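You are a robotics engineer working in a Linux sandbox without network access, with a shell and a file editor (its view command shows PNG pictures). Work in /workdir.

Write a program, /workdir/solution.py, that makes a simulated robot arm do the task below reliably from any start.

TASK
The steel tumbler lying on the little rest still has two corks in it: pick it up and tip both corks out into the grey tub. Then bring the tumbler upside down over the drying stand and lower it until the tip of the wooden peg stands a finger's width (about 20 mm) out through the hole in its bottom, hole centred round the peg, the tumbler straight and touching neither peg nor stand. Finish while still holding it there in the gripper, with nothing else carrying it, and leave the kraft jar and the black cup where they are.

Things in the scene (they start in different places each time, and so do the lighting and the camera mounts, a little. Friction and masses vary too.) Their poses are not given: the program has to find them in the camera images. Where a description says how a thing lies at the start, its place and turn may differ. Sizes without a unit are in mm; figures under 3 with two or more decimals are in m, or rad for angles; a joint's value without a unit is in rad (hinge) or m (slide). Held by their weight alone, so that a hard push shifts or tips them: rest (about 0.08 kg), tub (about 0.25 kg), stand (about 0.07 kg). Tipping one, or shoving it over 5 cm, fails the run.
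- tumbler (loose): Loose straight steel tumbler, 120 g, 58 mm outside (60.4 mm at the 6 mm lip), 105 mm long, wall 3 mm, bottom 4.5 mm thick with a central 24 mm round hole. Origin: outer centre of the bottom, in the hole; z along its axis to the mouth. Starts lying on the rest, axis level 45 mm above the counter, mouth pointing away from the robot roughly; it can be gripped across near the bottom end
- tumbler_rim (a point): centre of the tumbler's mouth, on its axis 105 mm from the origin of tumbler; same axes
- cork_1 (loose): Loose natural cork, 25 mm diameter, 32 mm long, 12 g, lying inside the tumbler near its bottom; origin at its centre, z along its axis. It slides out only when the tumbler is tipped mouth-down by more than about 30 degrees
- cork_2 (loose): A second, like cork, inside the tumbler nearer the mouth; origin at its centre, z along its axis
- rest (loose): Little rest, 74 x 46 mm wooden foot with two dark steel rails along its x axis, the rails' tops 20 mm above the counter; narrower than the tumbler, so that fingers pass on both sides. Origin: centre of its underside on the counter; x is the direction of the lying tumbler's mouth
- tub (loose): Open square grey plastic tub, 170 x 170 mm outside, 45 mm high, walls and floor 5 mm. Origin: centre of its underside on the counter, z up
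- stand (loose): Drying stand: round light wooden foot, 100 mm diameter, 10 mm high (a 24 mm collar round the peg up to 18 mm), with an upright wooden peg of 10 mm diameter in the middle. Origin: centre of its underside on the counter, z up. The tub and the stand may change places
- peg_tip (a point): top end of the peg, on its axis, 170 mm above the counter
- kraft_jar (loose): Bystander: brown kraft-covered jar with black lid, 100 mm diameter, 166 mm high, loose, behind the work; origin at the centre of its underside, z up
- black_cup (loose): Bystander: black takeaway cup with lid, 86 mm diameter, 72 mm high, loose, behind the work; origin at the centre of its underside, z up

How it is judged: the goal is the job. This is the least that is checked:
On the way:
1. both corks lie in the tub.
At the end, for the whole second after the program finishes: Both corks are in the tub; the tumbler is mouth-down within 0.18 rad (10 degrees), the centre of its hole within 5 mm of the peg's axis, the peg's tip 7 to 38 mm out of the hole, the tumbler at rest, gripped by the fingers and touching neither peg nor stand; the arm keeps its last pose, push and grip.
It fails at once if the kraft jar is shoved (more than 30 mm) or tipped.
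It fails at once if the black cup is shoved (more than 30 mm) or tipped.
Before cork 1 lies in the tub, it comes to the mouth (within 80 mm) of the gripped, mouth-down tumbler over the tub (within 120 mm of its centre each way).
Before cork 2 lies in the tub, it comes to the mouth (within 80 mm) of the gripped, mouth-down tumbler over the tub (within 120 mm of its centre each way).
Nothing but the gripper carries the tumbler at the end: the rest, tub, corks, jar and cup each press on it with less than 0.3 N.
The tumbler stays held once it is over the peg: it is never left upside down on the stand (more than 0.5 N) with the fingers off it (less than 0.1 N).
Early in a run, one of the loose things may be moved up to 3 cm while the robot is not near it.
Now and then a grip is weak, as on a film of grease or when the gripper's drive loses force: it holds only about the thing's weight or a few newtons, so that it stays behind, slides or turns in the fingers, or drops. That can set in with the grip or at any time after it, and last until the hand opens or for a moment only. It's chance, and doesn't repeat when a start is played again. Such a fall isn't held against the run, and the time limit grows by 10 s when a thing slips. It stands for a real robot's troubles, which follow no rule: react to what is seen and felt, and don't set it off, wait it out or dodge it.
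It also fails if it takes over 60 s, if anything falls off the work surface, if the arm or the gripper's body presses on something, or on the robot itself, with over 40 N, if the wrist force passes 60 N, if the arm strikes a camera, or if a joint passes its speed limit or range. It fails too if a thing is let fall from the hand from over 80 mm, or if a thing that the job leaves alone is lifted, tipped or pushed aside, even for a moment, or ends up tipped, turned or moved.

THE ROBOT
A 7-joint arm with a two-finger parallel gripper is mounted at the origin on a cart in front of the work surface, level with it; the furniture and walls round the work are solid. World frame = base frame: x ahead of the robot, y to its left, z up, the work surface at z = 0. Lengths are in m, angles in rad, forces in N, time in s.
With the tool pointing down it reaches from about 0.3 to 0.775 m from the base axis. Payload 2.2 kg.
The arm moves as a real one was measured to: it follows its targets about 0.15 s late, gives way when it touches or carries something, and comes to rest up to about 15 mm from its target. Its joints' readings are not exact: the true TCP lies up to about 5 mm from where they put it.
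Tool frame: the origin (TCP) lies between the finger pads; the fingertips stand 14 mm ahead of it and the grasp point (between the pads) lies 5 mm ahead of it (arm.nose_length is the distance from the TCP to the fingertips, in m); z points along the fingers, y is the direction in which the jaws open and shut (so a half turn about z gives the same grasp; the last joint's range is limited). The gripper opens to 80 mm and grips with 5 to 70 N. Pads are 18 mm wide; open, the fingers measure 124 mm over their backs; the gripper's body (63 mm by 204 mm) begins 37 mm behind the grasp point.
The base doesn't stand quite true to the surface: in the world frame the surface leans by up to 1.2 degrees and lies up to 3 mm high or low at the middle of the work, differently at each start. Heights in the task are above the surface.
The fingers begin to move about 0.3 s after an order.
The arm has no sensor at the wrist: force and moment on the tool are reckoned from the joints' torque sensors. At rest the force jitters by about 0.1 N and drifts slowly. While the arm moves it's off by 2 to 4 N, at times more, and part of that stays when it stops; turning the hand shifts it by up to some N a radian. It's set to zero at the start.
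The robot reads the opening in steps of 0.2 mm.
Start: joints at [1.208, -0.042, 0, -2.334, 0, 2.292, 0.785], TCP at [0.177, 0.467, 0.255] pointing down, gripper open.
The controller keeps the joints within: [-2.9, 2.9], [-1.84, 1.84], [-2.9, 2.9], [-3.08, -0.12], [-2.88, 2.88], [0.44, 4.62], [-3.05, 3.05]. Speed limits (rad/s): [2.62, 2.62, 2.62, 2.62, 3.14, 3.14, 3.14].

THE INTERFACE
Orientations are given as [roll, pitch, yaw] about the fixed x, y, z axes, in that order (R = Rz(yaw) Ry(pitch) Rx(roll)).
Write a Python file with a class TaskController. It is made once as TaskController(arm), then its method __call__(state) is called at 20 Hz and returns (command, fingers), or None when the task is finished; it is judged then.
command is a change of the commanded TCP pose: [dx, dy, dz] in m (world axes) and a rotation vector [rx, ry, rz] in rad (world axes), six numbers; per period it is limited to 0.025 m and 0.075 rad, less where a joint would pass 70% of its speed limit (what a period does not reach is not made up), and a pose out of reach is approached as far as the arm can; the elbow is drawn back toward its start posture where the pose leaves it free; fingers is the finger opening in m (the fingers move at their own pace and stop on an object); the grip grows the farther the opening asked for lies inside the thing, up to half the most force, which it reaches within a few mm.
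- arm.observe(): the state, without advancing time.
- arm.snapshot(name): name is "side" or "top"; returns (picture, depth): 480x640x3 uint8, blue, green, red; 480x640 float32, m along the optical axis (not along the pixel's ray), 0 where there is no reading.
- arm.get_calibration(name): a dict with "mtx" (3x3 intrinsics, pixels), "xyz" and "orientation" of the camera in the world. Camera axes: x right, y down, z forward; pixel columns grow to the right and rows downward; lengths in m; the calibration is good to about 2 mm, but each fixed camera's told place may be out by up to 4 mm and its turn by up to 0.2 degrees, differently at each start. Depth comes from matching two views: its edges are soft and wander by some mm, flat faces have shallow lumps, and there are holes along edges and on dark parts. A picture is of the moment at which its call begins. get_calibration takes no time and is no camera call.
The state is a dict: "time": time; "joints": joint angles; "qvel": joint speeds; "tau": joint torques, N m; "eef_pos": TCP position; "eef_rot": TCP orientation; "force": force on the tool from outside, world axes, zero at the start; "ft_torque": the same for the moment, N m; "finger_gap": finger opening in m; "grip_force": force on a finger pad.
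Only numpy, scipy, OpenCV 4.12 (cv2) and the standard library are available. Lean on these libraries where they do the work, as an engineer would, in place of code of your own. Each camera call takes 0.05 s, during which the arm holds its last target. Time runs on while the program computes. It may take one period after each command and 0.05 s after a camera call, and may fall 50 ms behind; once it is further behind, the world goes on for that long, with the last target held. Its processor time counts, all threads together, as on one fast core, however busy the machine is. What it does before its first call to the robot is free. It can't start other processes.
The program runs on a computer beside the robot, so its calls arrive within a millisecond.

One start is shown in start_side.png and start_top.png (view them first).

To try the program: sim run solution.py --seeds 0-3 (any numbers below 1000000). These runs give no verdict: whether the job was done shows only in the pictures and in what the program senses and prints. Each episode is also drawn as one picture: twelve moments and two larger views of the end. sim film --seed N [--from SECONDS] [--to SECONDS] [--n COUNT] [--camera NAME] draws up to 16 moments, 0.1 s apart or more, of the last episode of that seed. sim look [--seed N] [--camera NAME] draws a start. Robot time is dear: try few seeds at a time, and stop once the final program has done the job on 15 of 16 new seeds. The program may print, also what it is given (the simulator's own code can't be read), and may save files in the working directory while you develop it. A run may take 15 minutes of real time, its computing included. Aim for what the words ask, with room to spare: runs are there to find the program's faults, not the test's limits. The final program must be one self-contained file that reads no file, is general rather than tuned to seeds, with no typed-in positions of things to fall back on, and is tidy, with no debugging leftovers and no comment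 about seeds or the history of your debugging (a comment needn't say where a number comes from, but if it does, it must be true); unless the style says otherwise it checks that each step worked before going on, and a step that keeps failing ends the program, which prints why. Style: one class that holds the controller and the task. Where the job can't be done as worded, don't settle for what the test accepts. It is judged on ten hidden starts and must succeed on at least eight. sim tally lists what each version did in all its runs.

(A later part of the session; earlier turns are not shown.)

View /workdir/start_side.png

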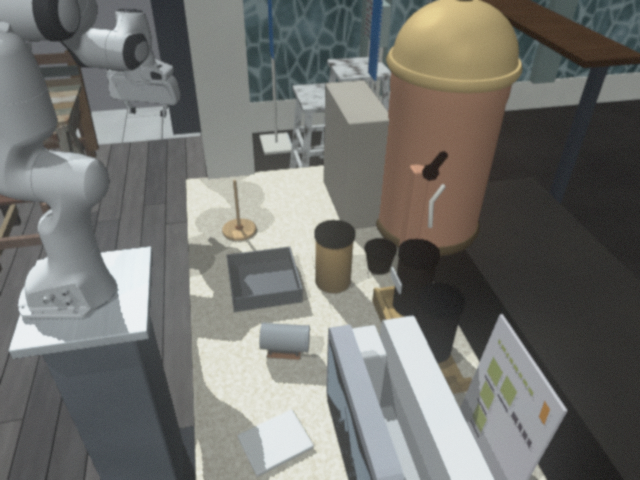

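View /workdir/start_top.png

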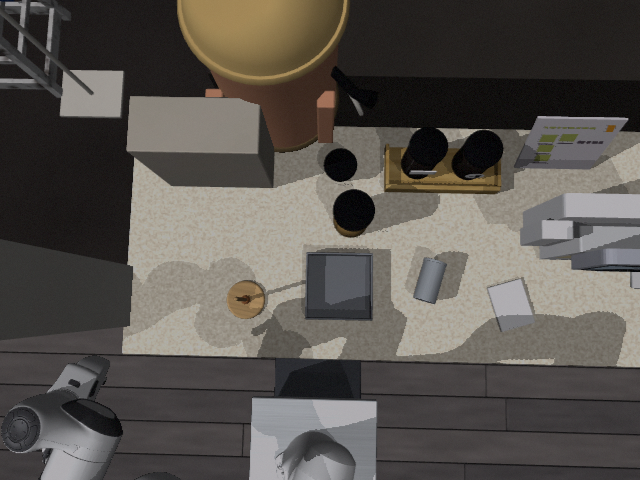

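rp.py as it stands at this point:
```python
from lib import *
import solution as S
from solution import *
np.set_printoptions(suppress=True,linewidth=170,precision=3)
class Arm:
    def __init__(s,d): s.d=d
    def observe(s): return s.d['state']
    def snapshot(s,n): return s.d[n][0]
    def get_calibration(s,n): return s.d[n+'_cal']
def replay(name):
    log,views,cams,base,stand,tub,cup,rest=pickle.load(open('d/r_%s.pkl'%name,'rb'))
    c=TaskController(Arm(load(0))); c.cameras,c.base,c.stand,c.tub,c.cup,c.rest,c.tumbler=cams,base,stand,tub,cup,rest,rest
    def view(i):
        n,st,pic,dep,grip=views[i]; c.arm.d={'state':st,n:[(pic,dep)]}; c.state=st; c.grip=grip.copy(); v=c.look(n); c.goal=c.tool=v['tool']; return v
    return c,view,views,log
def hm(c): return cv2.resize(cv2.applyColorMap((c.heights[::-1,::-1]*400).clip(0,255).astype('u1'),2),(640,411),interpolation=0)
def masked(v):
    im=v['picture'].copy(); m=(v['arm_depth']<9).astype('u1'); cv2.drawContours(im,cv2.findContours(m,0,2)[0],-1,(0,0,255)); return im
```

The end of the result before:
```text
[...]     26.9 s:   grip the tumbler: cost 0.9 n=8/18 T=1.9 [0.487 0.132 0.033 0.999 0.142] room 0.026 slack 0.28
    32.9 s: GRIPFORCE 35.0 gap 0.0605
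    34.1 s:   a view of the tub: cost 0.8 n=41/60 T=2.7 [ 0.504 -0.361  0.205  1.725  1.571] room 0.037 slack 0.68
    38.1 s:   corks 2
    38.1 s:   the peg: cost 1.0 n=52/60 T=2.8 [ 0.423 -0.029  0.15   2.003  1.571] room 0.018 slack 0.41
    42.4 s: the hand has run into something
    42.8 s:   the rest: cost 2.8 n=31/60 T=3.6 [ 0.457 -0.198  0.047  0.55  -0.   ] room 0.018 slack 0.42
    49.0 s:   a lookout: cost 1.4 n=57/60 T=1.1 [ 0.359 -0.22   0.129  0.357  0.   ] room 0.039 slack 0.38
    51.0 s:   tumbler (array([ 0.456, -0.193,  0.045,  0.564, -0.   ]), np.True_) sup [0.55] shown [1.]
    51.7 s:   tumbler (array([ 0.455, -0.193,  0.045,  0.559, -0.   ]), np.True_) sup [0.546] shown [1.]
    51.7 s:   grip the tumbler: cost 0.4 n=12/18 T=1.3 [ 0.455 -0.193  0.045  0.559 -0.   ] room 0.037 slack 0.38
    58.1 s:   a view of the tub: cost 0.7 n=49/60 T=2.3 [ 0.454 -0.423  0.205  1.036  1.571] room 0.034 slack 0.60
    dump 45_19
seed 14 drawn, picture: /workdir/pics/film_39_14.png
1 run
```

```bash
cd /workdir; ls -la d/r_*; sim film --seed 12 --from 25.5 --to 60 --n 16 --camera top; sim film --seed 14 --from 26 --to 46 --n 16 --camera top;  sim film --seed 13 --from 16 --to 22 --n 4 --camera top
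```

```text
-rw-r--r-- 1 agent agent 67108864 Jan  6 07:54 d/r_43_20.pkl
-rw-r--r-- 1 agent agent 46686743 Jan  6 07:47 d/r_44_27.pkl
-rw-r--r-- 1 agent agent 60032230 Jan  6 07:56 d/r_45_19.pkl
-rw-r--r-- 1 agent agent 46744316 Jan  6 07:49 d/r_45_34.pkl
-rw-r--r-- 1 agent agent 49263502 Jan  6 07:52 d/r_47_26.pkl
-rw-r--r-- 1 agent agent 45042553 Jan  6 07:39 d/r_49_25.pkl
-rw-r--r-- 1 agent agent 40234879 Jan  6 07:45 d/r_49_26.pkl
-rw-r--r-- 1 agent agent 67108864 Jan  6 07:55 d/r_49_32.pkl
-rw-r--r-- 1 agent agent 42406346 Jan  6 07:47 d/r_53_10.pkl
-rw-r--r-- 1 agent agent 53304945 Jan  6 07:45 d/r_53_22.pkl
-rw-r--r-- 1 agent agent 48846108 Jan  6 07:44 d/r_53_36.pkl
-rw-r--r-- 1 agent agent 45027349 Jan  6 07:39 d/r_56_20.pkl
-rw-r--r-- 1 agent agent 42363821 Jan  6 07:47 d/r_56_21.pkl
-rw-r--r-- 1 agent agent 51023774 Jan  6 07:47 d/r_59_18.pkl
picture: /workdir/pics/part_2_12.png
picture: /workdir/pics/part_3_14.png
picture: /workdir/pics/part_4_13.png
```

View /workdir/pics/part_2_12.png

View /workdir/pics/part_3_14.png

View /workdir/pics/part_4_13.png

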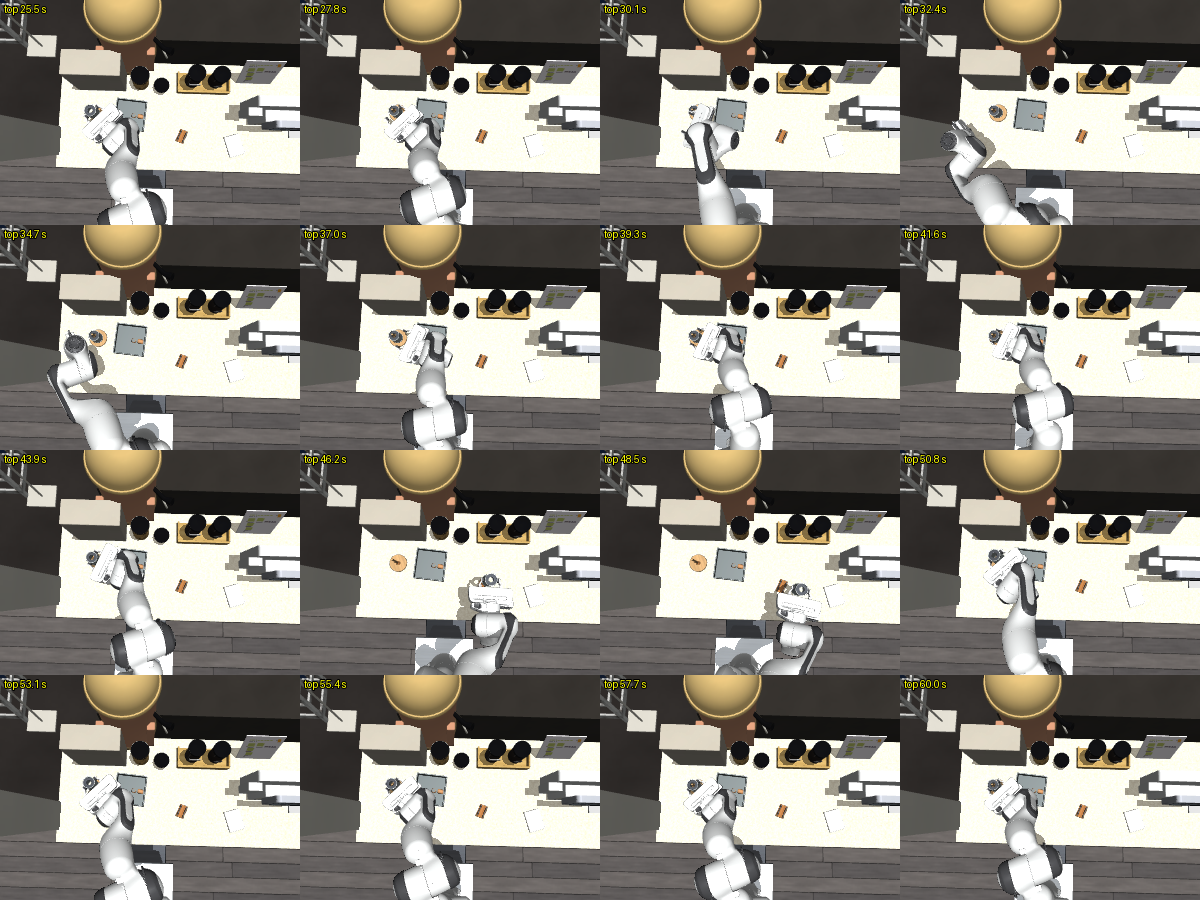

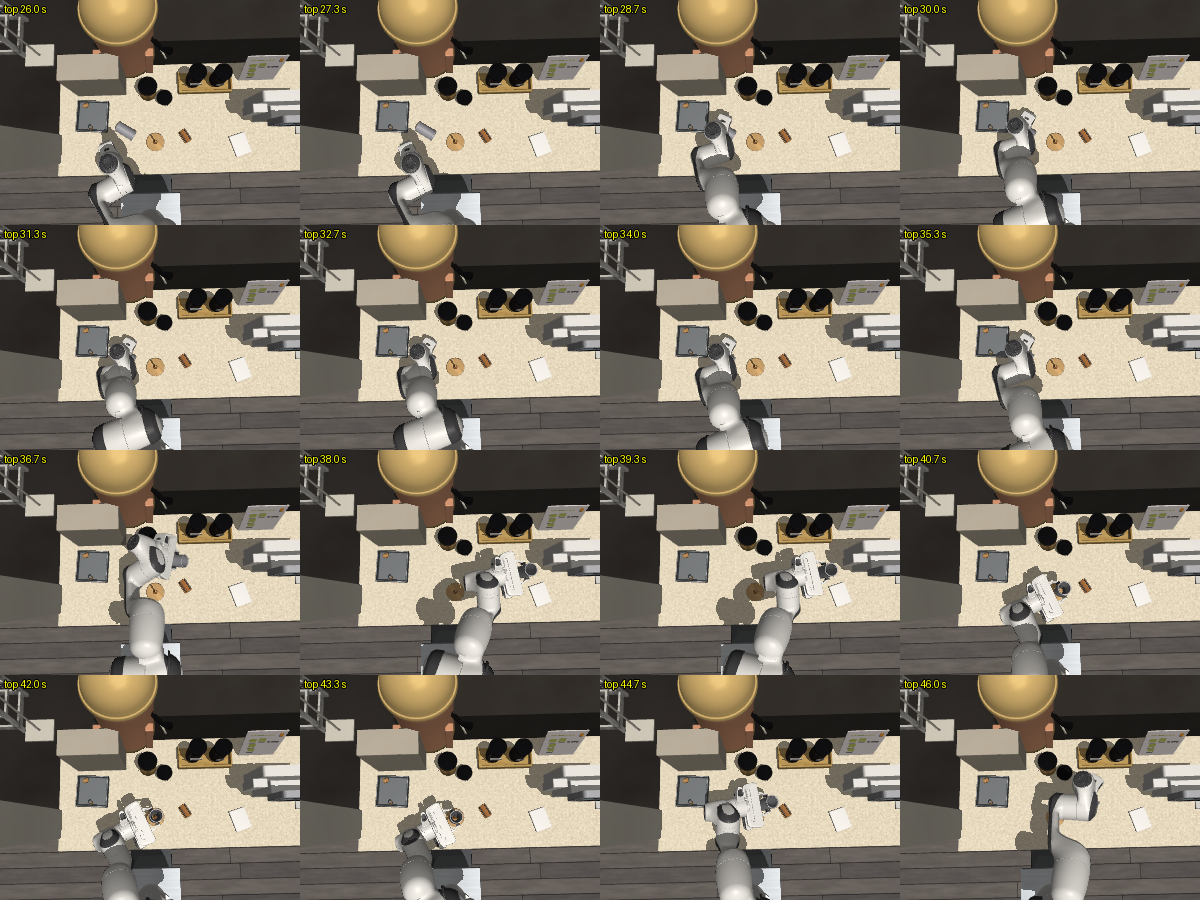

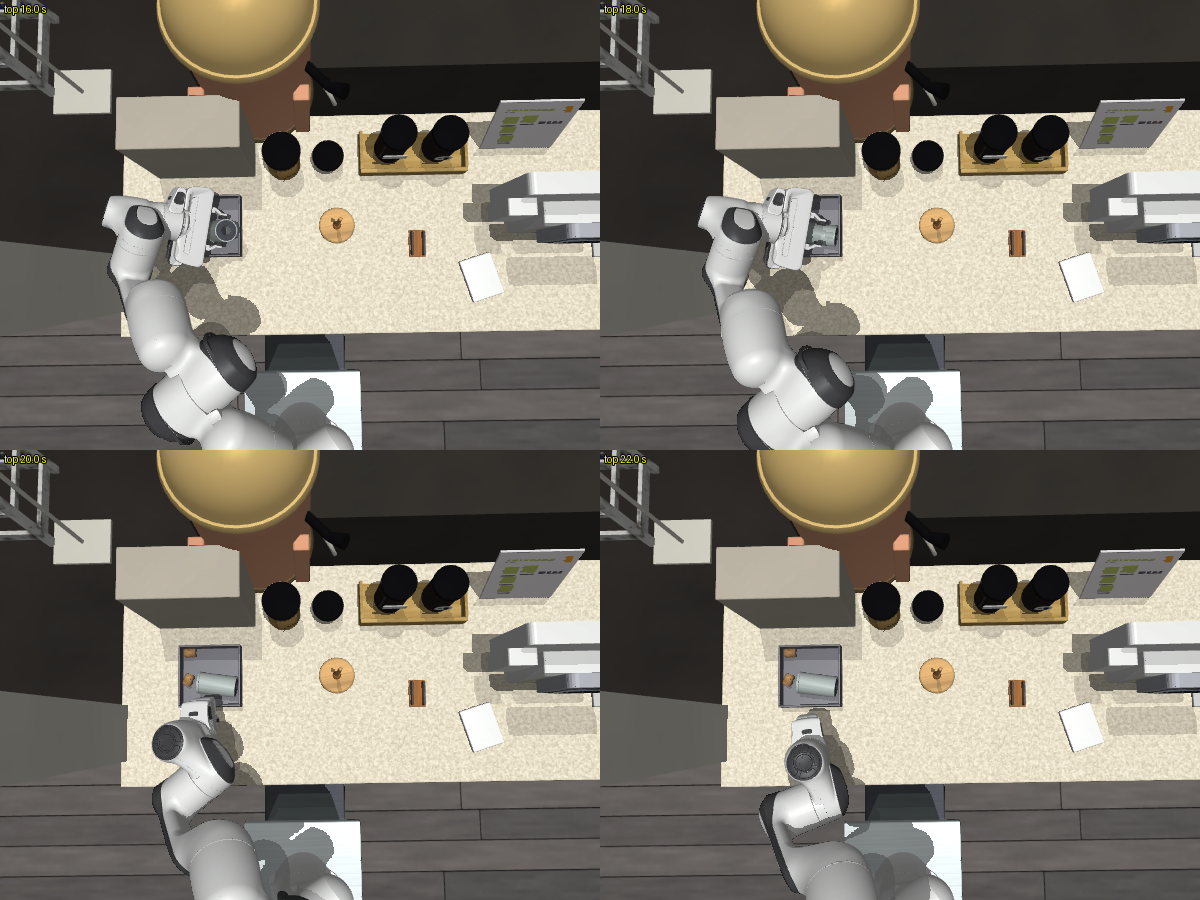

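```bash
cd /workdir; python3 - <<'E'
from rp import *
c,view,views,log=replay('45_19')
for s,g,t,due,tr in log:
    if 40.3<s['time']<43: print(round(s['time'],2),(t[:3,3]*1000).round(0),s['joints'].round(2),s['force'].round(1),s['ft_torque'].round(2),(tr*1000).round(0))
for s,g,t,due,tr in log:
    if np.linalg.norm(s['force'])>6: print('F',round(s['time'],2),s['force'].round(1))
for i,v in enumerate(views): print(i,v[0],round(v[1]['time'],1),(v[4][:3,3]*1000).round(1))
E
sim film --seed 14 --from 41.2 --to 42.8 --n 4 --camera side
```

View /workdir/pics/part_5_14.png

```text
40.31 [ 452. -148.  273.] [ 0.14 -0.17 -0.17 -2.63 -1.63  2.09  0.05] [ 0.1 -0.4 -0.8] [1.6  0.65 0.07] [-9.  1.  4. -3.  8.  4.]
40.36 [ 448. -136.  271.] [ 0.15 -0.17 -0.14 -2.65 -1.63  2.07  0.06] [ 1.3  0.8 -0.9] [ 1.54  0.72 -0.07] [ -8.   1.   3. -15.   1.  -2.]
40.41 [ 445. -124.  269.] [ 0.16 -0.17 -0.11 -2.66 -1.63  2.04  0.08] [ 1.1 -0.8 -1.1] [1.65 0.77 0.08] [ -6.   0.   3. -25.  -6.  -7.]
40.46 [ 442. -112.  268.] [ 0.18 -0.16 -0.08 -2.67 -1.62  1.99  0.11] [ 0.2 -0.7 -1. ] [1.64 0.74 0.06] [ -5.   0.   4. -33. -12. -12.]
40.51 [ 439. -100.  267.] [ 0.19 -0.15 -0.05 -2.68 -1.62  1.94  0.14] [ 0.7 -1.2 -2.2] [1.69 0.67 0.13] [ -3.  -0.   4. -39. -18. -16.]
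40.56 [437. -88. 267.] [ 0.21 -0.14 -0.02 -2.69 -1.61  1.88  0.17] [ 0.6 -1.  -1.5] [1.68 0.76 0.13] [ -2.  -0.   4. -43. -22. -19.]
40.61 [435. -77. 266.] [ 0.23 -0.12  0.01 -2.69 -1.6   1.83  0.2 ] [ 0.4 -1.5 -1.5] [1.69 0.61 0.29] [ -2.  -1.   4. -45. -26. -21.]
40.66 [432. -65. 266.] [ 0.25 -0.09  0.04 -2.69 -1.59  1.77  0.22] [ 2.1 -1.4 -1.2] [1.7  0.79 0.27] [ -1.  -1.   4. -45. -28. -23.]
40.71 [429. -55. 265.] [ 0.27 -0.07  0.07 -2.69 -1.58  1.72  0.25] [ 0.3  0.1 -1.5] [1.69 0.77 0.1 ] [ -0.  -2.   4. -44. -30. -25.]
40.76 [426. -45. 264.] [ 0.29 -0.05  0.09 -2.68 -1.57  1.68  0.27] [-0.   0.8 -1.7] [1.69 0.79 0.05] [  0.  -2.   4. -42. -31. -26.]
40.81 [424. -38. 263.] [ 0.3  -0.03  0.1  -2.68 -1.56  1.64  0.29] [-0.   1.7 -1.9] [ 1.66  0.81 -0.06] [  1.  -3.   4. -38. -31. -28.]
40.86 [423. -31. 263.] [ 0.32 -0.01  0.11 -2.68 -1.56  1.61  0.31] [ 1.1  1.6 -1.6] [ 1.67  0.88 -0.03] [  1.  -4.   5. -34. -31. -30.]
40.91 [422. -27. 263.] [ 0.33 -0.    0.12 -2.67 -1.55  1.58  0.31] [-0.   0.5 -1.3] [1.71 0.86 0.13] [  2.  -4.   5. -30. -31. -31.]
40.96 [422. -25. 263.] [ 0.34  0.01  0.12 -2.67 -1.55  1.57  0.32] [-0.5  1.1 -1.4] [1.69 0.84 0.02] [  2.  -5.   5. -25. -30. -32.]
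41.01 [423. -25. 263.] [ 0.34  0.01  0.12 -2.66 -1.55  1.56  0.32] [ 0.4  1.7 -1.8] [ 1.64  0.79 -0.07] [  2.  -5.   6. -21. -29. -32.]
41.06 [424. -25. 264.] [ 0.34  0.02  0.12 -2.66 -1.55  1.56  0.32] [ 0.2  1.1 -1.3] [ 1.63  0.83 -0.07] [  1.  -5.   6. -18. -28. -31.]
41.11 [424. -25. 264.] [ 0.34  0.02  0.12 -2.66 -1.55  1.56  0.32] [ 0.5  1.1 -1.7] [ 1.64  0.74 -0.04] [  1.  -4.   5. -15. -28. -30.]
41.16 [425. -26. 265.] [ 0.34  0.02  0.12 -2.66 -1.55  1.56  0.32] [ 1.   0.8 -1.8] [ 1.65  0.73 -0.04] [  0.  -4.   5. -13. -26. -29.]
41.56 [425. -27. 265.] [ 0.34  0.02  0.11 -2.66 -1.54  1.56  0.32] [ 0.3  0.5 -2.6] [ 1.65  0.65 -0.04] [ -0.  -3.   5.  -9. -25. -25.]
41.61 [425. -27. 265.] [ 0.34  0.02  0.11 -2.66 -1.54  1.56  0.32] [ 0.5  0.6 -2.2] [ 1.64  0.65 -0.03] [ -1.  -2.   5.  -7. -24. -23.]
41.66 [424. -27. 265.] [ 0.34  0.02  0.11 -2.66 -1.54  1.56  0.32] [ 0.7  0.1 -2.6] [ 1.65  0.65 -0.03] [ -1.  -2.   5.  -5. -23. -21.]
41.71 [424. -27. 265.] [ 0.34  0.02  0.11 -2.66 -1.54  1.56  0.32] [ 0.7 -0.5 -2. ] [1.67 0.68 0.01] [ -2.  -1.   5.  -3. -22. -19.]
41.76 [424. -26. 265.] [ 0.34  0.02  0.11 -2.66 -1.54  1.56  0.32] [ 0.2  0.  -1.6] [ 1.66  0.7  -0.02] [ -2.  -1.   5.  -1. -22. -17.]
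41.81 [424. -25. 264.] [ 0.34  0.02  0.11 -2.66 -1.54  1.56  0.32] [-0.1 -0.1 -1.1] [ 1.66  0.78 -0.01] [ -2.  -1.   5.   1. -21. -15.]
41.86 [424. -24. 264.] [ 0.35  0.02  0.11 -2.66 -1.54  1.56  0.32] [ 0.4 -0.1 -1. ] [1.67 0.77 0.02] [ -2.  -0.   5.   2. -21. -14.]
41.91 [423. -23. 264.] [ 0.35  0.02  0.11 -2.66 -1.53  1.56  0.32] [ 0.  -0.9 -1.3] [1.69 0.77 0.14] [ -3.  -1.   4.   4. -20. -13.]
41.96 [423. -23. 264.] [ 0.35  0.02  0.11 -2.66 -1.53  1.56  0.32] [ 0.7 -0.6 -1.3] [1.67 0.74 0.16] [ -3.  -1.   3.   5. -20. -12.]
42.01 [422. -23. 263.] [ 0.35  0.02  0.11 -2.66 -1.53  1.56  0.33] [ 0.2  0.5 -0.9] [1.6  0.73 0.01] [ -3.  -1.   2.   7. -19. -10.]
42.06 [421. -23. 262.] [ 0.35  0.02  0.11 -2.66 -1.53  1.56  0.33] [1.  0.4 0.5] [1.57 0.87 0.01] [ -2.  -1.   0.   8. -18.  -9.]
42.11 [420. -23. 259.] [ 0.36  0.02  0.11 -2.66 -1.53  1.56  0.34] [-0.   0.9 -0.4] [ 1.55  0.76 -0.07] [ -2.  -1.  -1.   9. -18.  -9.]
42.16 [419. -23. 255.] [ 0.36  0.03  0.11 -2.66 -1.53  1.56  0.35] [-0.8 -0.2 -0.8] [1.61 0.72 0.02] [ -1.  -1.  -2.   9. -17.  -8.]
42.21 [418. -24. 250.] [ 0.36  0.04  0.1  -2.66 -1.53  1.57  0.36] [ 0.5 -0.2  0.6] [1.61 0.91 0.01] [ -1.  -1.  -3.   8. -17.  -7.]
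42.26 [417. -24. 245.] [ 0.36  0.05  0.1  -2.66 -1.53  1.57  0.37] [1.1 0.1 0.8] [1.62 0.94 0.06] [  0.  -0.  -4.   7. -17.  -6.]
42.31 [416. -24. 239.] [ 0.37  0.07  0.1  -2.66 -1.53  1.57  0.39] [ 0.4 -0.1 -1.3] [ 1.67  0.79 -0.03] [  1.   0.  -4.   6. -18.  -6.]
42.36 [415. -25. 233.] [ 0.37  0.09  0.09 -2.66 -1.53  1.57  0.4 ] [ 0.1  1.1 -1.3] [ 1.65  0.82 -0.2 ] [  2.   0.  -4.   5. -19.  -5.]
42.41 [415. -25. 229.] [ 0.37  0.1   0.09 -2.66 -1.53  1.57  0.41] [-2.5  0.4 13.3] [-1.09 -0.46 -0.52] [0. 0. 0. 0. 0. 0.]
42.46 [417. -24. 229.] [ 0.38  0.11  0.09 -2.65 -1.53  1.56  0.42] [-2.   0.1 12. ] [-1.03 -0.33 -0.74] [0. 0. 0. 0. 0. 0.]
42.51 [419. -23. 227.] [ 0.38  0.12  0.08 -2.64 -1.53  1.56  0.42] [ 2.2  0.1 -1.1] [1.67 0.71 0.38] [0. 0. 0. 0. 0. 0.]
42.56 [419. -23. 225.] [ 0.39  0.13  0.08 -2.64 -1.53  1.56  0.42] [ 0.7 -0.3 -2.2] [1.81 0.9  0.03] [0. 0. 0. 0. 0. 0.]
42.61 [418. -24. 224.] [ 0.39  0.13  0.07 -2.64 -1.53  1.56  0.42] [ 0.  -0.3 -0.7] [ 1.61  0.77 -0.01] [0. 0. 0. 0. 0. 0.]
42.66 [418. -24. 224.] [ 0.39  0.13  0.07 -2.64 -1.53  1.56  0.42] [ 0.6  0.  -0.9] [ 1.68  0.84 -0.05] [0. 0. 0. 0. 0. 0.]
42.71 [418. -24. 225.] [ 0.4   0.13  0.07 -2.64 -1.53  1.56  0.42] [ 0.4  0.4 -0.4] [ 1.65  0.86 -0.03] [0. 0. 0. 0. 0. 0.]
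42.76 [418. -24. 225.] [ 0.4   0.13  0.06 -2.64 -1.53  1.56  0.42] [ 0.4  0.1 -0.6] [ 1.65  0.86 -0.01] [0. 0. 0. 0. 0. 0.]
42.81 [418. -24. 225.] [ 0.4   0.13  0.06 -2.64 -1.53  1.56  0.42] [ 0.5  0.  -0.7] [1.66 0.83 0.01] [-3. -1.  5.  7.  2.  1.]
F 42.41 [-2.5  0.4 13.3]
F 42.46 [-2.   0.1 12. ]
F 48.38 [0.5 0.6 6. ]
F 48.43 [1.5 0.8 6.2]
F 48.48 [1.6 0.8 6.5]
F 48.53 [2.4 1.  6.9]
F 48.58 [2.4 1.5 7.1]
F 48.63 [2.5 1.6 7.3]
F 48.68 [2.9 1.5 8. ]
F 48.73 [2.6 1.4 8.2]
F 48.78 [2.3 1.5 8.6]
0 top 0.1 [-7.   0.  42.3]
1 side 0.1 [-7.   0.  42.3]
2 top 3.8 [-7.   0.  42.3]
3 side 3.8 [-7.   0.  42.3]
4 top 6.0 [-7.   0.  42.3]
5 top 10.3 [-7.   0.  42.3]
6 top 20.0 [-7.   0.  42.3]
7 side 20.0 [-7.   0.  42.3]
8 top 26.2 [ 2.8 -0.9 41.5]
9 side 26.2 [ 2.8 -0.9 41.5]
10 top 26.9 [ 2.8 -0.9 41.5]
11 side 26.9 [ 2.8 -0.9 41.5]
12 top 29.8 [ 2.8 -0.9 41.5]
13 top 34.1 [-7.   0.  42.3]
14 top 38.1 [-7.   0.  42.3]
15 side 38.1 [-7.   0.  42.3]
16 top 41.2 [-6.2 -1.7 45.4]
17 side 41.2 [-6.2 -1.7 45.4]
18 top 51.0 [-7.2  0.  45.5]
19 side 51.0 [-7.2  0.  45.5]
20 top 51.7 [-7.2  0.  45.5]
21 side 51.7 [-7.2  0.  45.5]
22 top 53.9 [-7.2  0.  45.5]
23 top 58.1 [-7.   0.  42.3]
picture: /workdir/pics/part_5_14.png
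```

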